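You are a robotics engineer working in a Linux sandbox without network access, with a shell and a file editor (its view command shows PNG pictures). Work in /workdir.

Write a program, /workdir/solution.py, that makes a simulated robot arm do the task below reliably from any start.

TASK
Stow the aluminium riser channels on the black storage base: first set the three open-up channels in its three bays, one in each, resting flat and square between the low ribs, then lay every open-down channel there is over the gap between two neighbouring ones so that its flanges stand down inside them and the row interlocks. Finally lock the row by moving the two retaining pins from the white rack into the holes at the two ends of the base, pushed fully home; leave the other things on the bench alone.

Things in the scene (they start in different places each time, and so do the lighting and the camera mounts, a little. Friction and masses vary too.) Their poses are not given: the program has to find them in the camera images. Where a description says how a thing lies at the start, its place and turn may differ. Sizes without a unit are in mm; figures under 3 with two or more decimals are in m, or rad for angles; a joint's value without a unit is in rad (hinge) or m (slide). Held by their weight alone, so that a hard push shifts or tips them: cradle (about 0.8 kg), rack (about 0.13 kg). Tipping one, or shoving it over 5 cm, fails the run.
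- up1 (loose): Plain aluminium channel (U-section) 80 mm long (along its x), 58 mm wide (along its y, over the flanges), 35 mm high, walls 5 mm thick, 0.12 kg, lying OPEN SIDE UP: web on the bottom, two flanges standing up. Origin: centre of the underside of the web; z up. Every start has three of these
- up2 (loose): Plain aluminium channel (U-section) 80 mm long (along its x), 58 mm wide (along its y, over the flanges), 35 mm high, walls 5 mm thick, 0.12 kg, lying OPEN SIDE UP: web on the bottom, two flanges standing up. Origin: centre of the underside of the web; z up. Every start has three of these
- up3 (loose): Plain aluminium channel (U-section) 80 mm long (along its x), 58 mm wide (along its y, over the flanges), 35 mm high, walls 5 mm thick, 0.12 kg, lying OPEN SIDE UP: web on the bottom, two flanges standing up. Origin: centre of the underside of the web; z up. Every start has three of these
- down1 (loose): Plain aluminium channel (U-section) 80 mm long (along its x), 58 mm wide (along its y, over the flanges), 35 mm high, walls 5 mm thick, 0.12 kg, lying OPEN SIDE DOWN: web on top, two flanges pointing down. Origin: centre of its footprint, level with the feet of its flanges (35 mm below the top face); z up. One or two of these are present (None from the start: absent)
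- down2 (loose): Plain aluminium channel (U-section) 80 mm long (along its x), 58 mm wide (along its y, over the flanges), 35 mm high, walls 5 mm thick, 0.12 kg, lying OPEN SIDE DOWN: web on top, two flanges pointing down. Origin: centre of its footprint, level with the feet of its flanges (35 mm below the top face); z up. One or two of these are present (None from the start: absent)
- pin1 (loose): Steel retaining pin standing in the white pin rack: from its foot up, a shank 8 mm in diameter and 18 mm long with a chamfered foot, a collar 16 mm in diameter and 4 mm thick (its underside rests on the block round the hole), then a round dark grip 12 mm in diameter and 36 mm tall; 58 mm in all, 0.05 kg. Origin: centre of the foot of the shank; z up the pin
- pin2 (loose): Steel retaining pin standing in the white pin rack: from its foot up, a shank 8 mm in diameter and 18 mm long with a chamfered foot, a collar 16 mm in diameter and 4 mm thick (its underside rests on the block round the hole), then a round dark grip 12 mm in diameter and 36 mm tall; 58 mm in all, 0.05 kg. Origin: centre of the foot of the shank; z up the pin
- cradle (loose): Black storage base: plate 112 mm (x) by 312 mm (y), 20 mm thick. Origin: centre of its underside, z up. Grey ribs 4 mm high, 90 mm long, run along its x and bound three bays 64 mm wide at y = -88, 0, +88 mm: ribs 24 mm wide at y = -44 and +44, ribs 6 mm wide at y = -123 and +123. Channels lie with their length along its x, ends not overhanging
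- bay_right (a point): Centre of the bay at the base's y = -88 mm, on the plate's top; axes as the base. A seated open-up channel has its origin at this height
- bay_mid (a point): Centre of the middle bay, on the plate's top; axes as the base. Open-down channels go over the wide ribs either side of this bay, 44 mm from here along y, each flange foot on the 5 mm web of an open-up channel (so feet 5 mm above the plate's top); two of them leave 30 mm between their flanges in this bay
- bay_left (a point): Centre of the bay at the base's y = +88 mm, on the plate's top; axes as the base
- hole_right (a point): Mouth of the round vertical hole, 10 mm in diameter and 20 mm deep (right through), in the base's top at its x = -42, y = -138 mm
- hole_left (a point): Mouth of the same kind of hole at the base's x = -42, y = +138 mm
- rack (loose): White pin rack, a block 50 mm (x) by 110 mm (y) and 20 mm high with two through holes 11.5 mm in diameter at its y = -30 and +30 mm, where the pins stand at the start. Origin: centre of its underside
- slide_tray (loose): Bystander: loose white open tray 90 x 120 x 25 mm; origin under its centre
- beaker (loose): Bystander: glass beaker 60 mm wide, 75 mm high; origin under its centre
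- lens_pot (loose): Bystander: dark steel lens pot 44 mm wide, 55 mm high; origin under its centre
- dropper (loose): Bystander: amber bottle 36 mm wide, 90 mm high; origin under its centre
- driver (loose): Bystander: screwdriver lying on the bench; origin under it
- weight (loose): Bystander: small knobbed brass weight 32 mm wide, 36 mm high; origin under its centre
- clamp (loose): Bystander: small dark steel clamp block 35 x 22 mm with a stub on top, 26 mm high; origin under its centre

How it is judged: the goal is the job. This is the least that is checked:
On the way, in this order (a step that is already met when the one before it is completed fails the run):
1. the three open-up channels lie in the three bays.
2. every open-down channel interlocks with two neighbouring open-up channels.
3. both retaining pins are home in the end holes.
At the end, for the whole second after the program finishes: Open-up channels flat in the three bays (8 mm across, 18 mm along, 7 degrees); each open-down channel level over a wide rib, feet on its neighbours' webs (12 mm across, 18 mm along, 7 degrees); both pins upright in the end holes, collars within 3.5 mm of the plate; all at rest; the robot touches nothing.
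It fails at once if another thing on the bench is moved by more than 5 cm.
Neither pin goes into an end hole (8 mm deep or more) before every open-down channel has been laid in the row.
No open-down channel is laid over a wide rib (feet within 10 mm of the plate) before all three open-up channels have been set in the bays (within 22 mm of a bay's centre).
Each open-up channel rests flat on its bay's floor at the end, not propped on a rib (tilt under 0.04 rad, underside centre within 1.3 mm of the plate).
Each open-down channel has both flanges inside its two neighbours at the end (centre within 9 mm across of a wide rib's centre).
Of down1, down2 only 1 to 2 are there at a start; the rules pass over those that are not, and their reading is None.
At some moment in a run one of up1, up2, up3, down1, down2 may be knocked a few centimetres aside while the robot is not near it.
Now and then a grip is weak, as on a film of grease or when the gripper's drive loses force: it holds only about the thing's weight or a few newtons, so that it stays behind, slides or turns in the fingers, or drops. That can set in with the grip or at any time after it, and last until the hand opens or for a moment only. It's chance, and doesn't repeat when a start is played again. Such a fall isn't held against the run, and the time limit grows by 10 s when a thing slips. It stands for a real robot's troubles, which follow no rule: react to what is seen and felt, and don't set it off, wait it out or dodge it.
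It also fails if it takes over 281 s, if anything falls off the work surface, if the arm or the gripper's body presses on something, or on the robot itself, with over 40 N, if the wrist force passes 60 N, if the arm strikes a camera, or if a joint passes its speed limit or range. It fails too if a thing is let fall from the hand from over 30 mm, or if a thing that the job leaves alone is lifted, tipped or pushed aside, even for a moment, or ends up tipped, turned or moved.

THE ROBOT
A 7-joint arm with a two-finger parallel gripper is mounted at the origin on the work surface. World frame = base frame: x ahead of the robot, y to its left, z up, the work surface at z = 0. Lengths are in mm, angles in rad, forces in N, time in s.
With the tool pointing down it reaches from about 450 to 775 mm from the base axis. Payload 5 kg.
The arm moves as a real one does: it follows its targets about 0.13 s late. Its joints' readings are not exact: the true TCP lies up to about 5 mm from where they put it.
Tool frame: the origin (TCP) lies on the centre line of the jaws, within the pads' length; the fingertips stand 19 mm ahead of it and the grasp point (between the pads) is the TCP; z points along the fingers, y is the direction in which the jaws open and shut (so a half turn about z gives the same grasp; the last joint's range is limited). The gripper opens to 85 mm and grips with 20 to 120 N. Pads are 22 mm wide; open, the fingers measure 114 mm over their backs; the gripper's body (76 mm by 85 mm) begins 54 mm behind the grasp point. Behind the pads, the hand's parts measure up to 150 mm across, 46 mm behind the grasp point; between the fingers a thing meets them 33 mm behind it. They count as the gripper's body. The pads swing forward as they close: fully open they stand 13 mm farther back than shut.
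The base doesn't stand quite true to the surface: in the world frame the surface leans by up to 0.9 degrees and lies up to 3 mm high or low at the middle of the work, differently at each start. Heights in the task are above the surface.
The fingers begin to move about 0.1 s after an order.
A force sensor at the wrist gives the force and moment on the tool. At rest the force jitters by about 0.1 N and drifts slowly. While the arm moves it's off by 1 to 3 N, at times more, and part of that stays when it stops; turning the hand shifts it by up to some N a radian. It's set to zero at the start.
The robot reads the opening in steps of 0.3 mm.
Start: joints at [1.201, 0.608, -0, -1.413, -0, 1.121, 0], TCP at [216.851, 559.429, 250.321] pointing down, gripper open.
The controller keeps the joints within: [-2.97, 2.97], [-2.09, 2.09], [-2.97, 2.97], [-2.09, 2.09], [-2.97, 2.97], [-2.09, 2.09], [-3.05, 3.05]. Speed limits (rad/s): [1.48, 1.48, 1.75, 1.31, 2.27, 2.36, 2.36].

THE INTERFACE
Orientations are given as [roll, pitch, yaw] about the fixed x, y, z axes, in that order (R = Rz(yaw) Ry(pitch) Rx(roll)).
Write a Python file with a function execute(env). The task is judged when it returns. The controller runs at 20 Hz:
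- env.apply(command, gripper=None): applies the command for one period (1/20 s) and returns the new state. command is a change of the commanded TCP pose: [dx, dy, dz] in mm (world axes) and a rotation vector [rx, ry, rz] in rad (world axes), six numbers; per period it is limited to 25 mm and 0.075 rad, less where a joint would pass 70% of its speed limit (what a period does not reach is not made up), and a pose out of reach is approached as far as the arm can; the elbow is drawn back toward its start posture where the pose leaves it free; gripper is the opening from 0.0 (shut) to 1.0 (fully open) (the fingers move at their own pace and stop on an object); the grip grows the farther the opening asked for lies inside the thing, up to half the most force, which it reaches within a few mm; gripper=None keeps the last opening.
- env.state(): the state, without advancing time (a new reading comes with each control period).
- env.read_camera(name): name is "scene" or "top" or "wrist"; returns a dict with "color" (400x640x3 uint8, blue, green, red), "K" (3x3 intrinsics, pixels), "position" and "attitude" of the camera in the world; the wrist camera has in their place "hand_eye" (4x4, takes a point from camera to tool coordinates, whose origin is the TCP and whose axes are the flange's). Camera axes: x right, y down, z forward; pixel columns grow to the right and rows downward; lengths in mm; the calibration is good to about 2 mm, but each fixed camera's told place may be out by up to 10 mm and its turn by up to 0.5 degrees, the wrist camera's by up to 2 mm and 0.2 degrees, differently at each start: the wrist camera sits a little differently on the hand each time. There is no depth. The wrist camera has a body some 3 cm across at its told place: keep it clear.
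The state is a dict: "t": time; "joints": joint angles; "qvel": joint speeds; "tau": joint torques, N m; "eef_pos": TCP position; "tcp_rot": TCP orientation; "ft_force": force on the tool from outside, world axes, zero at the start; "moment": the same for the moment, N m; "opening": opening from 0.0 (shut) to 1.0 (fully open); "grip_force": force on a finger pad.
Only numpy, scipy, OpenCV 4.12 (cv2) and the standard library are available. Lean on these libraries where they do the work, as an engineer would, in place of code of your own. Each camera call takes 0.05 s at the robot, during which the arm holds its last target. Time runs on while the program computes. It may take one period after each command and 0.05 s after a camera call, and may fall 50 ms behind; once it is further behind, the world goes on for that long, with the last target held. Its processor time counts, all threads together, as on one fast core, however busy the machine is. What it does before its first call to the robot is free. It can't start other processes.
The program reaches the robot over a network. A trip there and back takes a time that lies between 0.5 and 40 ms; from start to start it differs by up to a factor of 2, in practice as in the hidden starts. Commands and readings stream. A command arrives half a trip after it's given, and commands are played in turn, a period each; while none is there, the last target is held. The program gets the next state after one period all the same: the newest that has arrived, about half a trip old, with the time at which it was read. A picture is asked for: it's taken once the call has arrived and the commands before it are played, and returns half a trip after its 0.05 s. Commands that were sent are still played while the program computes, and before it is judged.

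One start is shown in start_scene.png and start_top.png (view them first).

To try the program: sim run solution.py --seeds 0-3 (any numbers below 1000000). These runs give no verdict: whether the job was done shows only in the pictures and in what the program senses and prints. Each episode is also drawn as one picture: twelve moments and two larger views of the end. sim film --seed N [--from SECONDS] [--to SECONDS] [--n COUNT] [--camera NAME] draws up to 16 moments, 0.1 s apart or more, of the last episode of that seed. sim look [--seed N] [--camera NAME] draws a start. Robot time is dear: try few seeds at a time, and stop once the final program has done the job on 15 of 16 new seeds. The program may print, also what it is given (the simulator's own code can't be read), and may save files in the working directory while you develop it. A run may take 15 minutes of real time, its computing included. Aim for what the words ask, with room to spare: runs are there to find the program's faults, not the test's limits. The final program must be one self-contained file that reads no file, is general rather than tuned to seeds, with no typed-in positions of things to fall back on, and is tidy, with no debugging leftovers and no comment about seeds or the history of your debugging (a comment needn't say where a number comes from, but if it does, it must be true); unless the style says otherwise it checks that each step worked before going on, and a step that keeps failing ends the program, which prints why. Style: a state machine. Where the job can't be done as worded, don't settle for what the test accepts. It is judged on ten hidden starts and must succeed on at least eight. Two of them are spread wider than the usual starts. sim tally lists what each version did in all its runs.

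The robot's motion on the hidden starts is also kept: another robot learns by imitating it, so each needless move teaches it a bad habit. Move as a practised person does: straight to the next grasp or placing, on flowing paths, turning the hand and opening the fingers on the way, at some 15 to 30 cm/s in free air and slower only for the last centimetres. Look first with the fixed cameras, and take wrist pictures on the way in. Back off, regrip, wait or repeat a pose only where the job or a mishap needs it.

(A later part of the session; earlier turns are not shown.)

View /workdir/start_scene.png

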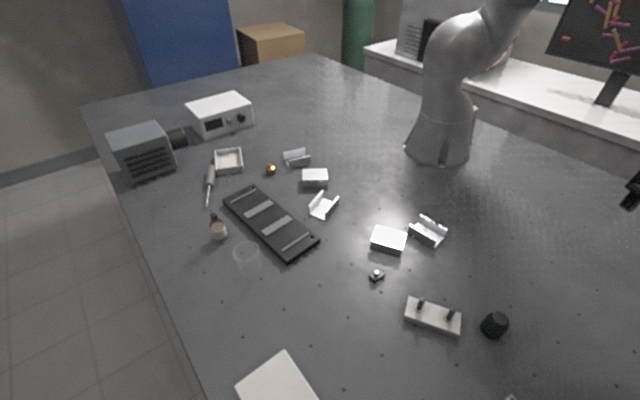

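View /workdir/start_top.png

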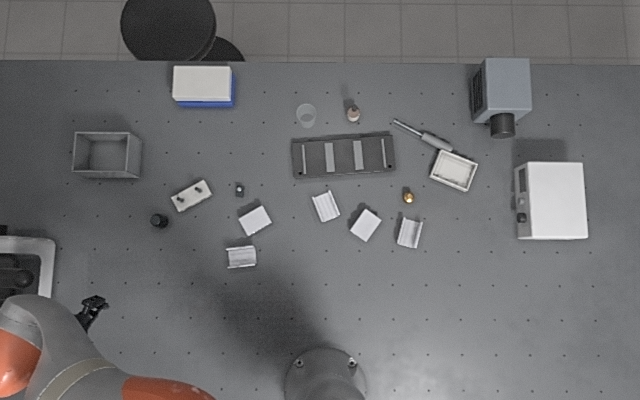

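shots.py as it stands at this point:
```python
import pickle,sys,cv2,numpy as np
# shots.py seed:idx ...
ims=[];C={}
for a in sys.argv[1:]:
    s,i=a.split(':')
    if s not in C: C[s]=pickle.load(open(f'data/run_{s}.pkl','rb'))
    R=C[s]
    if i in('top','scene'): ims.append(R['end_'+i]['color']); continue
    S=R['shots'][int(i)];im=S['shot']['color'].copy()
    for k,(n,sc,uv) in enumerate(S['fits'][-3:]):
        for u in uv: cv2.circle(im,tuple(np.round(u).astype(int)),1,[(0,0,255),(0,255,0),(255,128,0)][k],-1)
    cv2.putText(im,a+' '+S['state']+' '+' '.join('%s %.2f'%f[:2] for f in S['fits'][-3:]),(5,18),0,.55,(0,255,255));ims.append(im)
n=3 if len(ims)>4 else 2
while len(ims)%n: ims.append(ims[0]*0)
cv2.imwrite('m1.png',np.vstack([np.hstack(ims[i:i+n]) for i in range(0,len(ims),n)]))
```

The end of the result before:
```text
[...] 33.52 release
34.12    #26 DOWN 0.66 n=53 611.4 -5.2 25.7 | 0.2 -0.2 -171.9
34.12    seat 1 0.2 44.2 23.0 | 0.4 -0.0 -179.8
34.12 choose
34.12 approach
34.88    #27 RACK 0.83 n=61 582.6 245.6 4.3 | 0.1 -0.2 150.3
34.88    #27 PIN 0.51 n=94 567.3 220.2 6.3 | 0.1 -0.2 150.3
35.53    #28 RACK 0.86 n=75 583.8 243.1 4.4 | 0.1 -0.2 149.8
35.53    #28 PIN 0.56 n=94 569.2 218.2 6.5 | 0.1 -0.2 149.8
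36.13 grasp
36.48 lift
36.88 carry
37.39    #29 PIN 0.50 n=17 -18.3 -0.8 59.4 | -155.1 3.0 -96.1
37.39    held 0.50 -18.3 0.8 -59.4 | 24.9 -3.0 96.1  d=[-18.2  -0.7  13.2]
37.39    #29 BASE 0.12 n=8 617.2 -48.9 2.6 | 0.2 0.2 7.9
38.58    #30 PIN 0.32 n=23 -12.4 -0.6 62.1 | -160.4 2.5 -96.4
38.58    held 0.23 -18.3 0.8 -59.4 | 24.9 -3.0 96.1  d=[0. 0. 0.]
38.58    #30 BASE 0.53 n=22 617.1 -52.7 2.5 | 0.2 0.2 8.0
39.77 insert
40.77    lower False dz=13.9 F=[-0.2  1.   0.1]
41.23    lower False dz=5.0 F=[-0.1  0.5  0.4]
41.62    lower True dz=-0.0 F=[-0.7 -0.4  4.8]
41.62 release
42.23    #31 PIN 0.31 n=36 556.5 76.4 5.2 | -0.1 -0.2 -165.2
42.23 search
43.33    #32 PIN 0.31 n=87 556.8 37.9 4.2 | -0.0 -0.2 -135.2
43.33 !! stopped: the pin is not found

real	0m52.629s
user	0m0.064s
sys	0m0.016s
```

```bash
cd /workdir; python3 shots.py 1:5 1:17 1:20 1:26 1:28 1:29 1:30 1:31 1:32
```

View /workdir/m1.png

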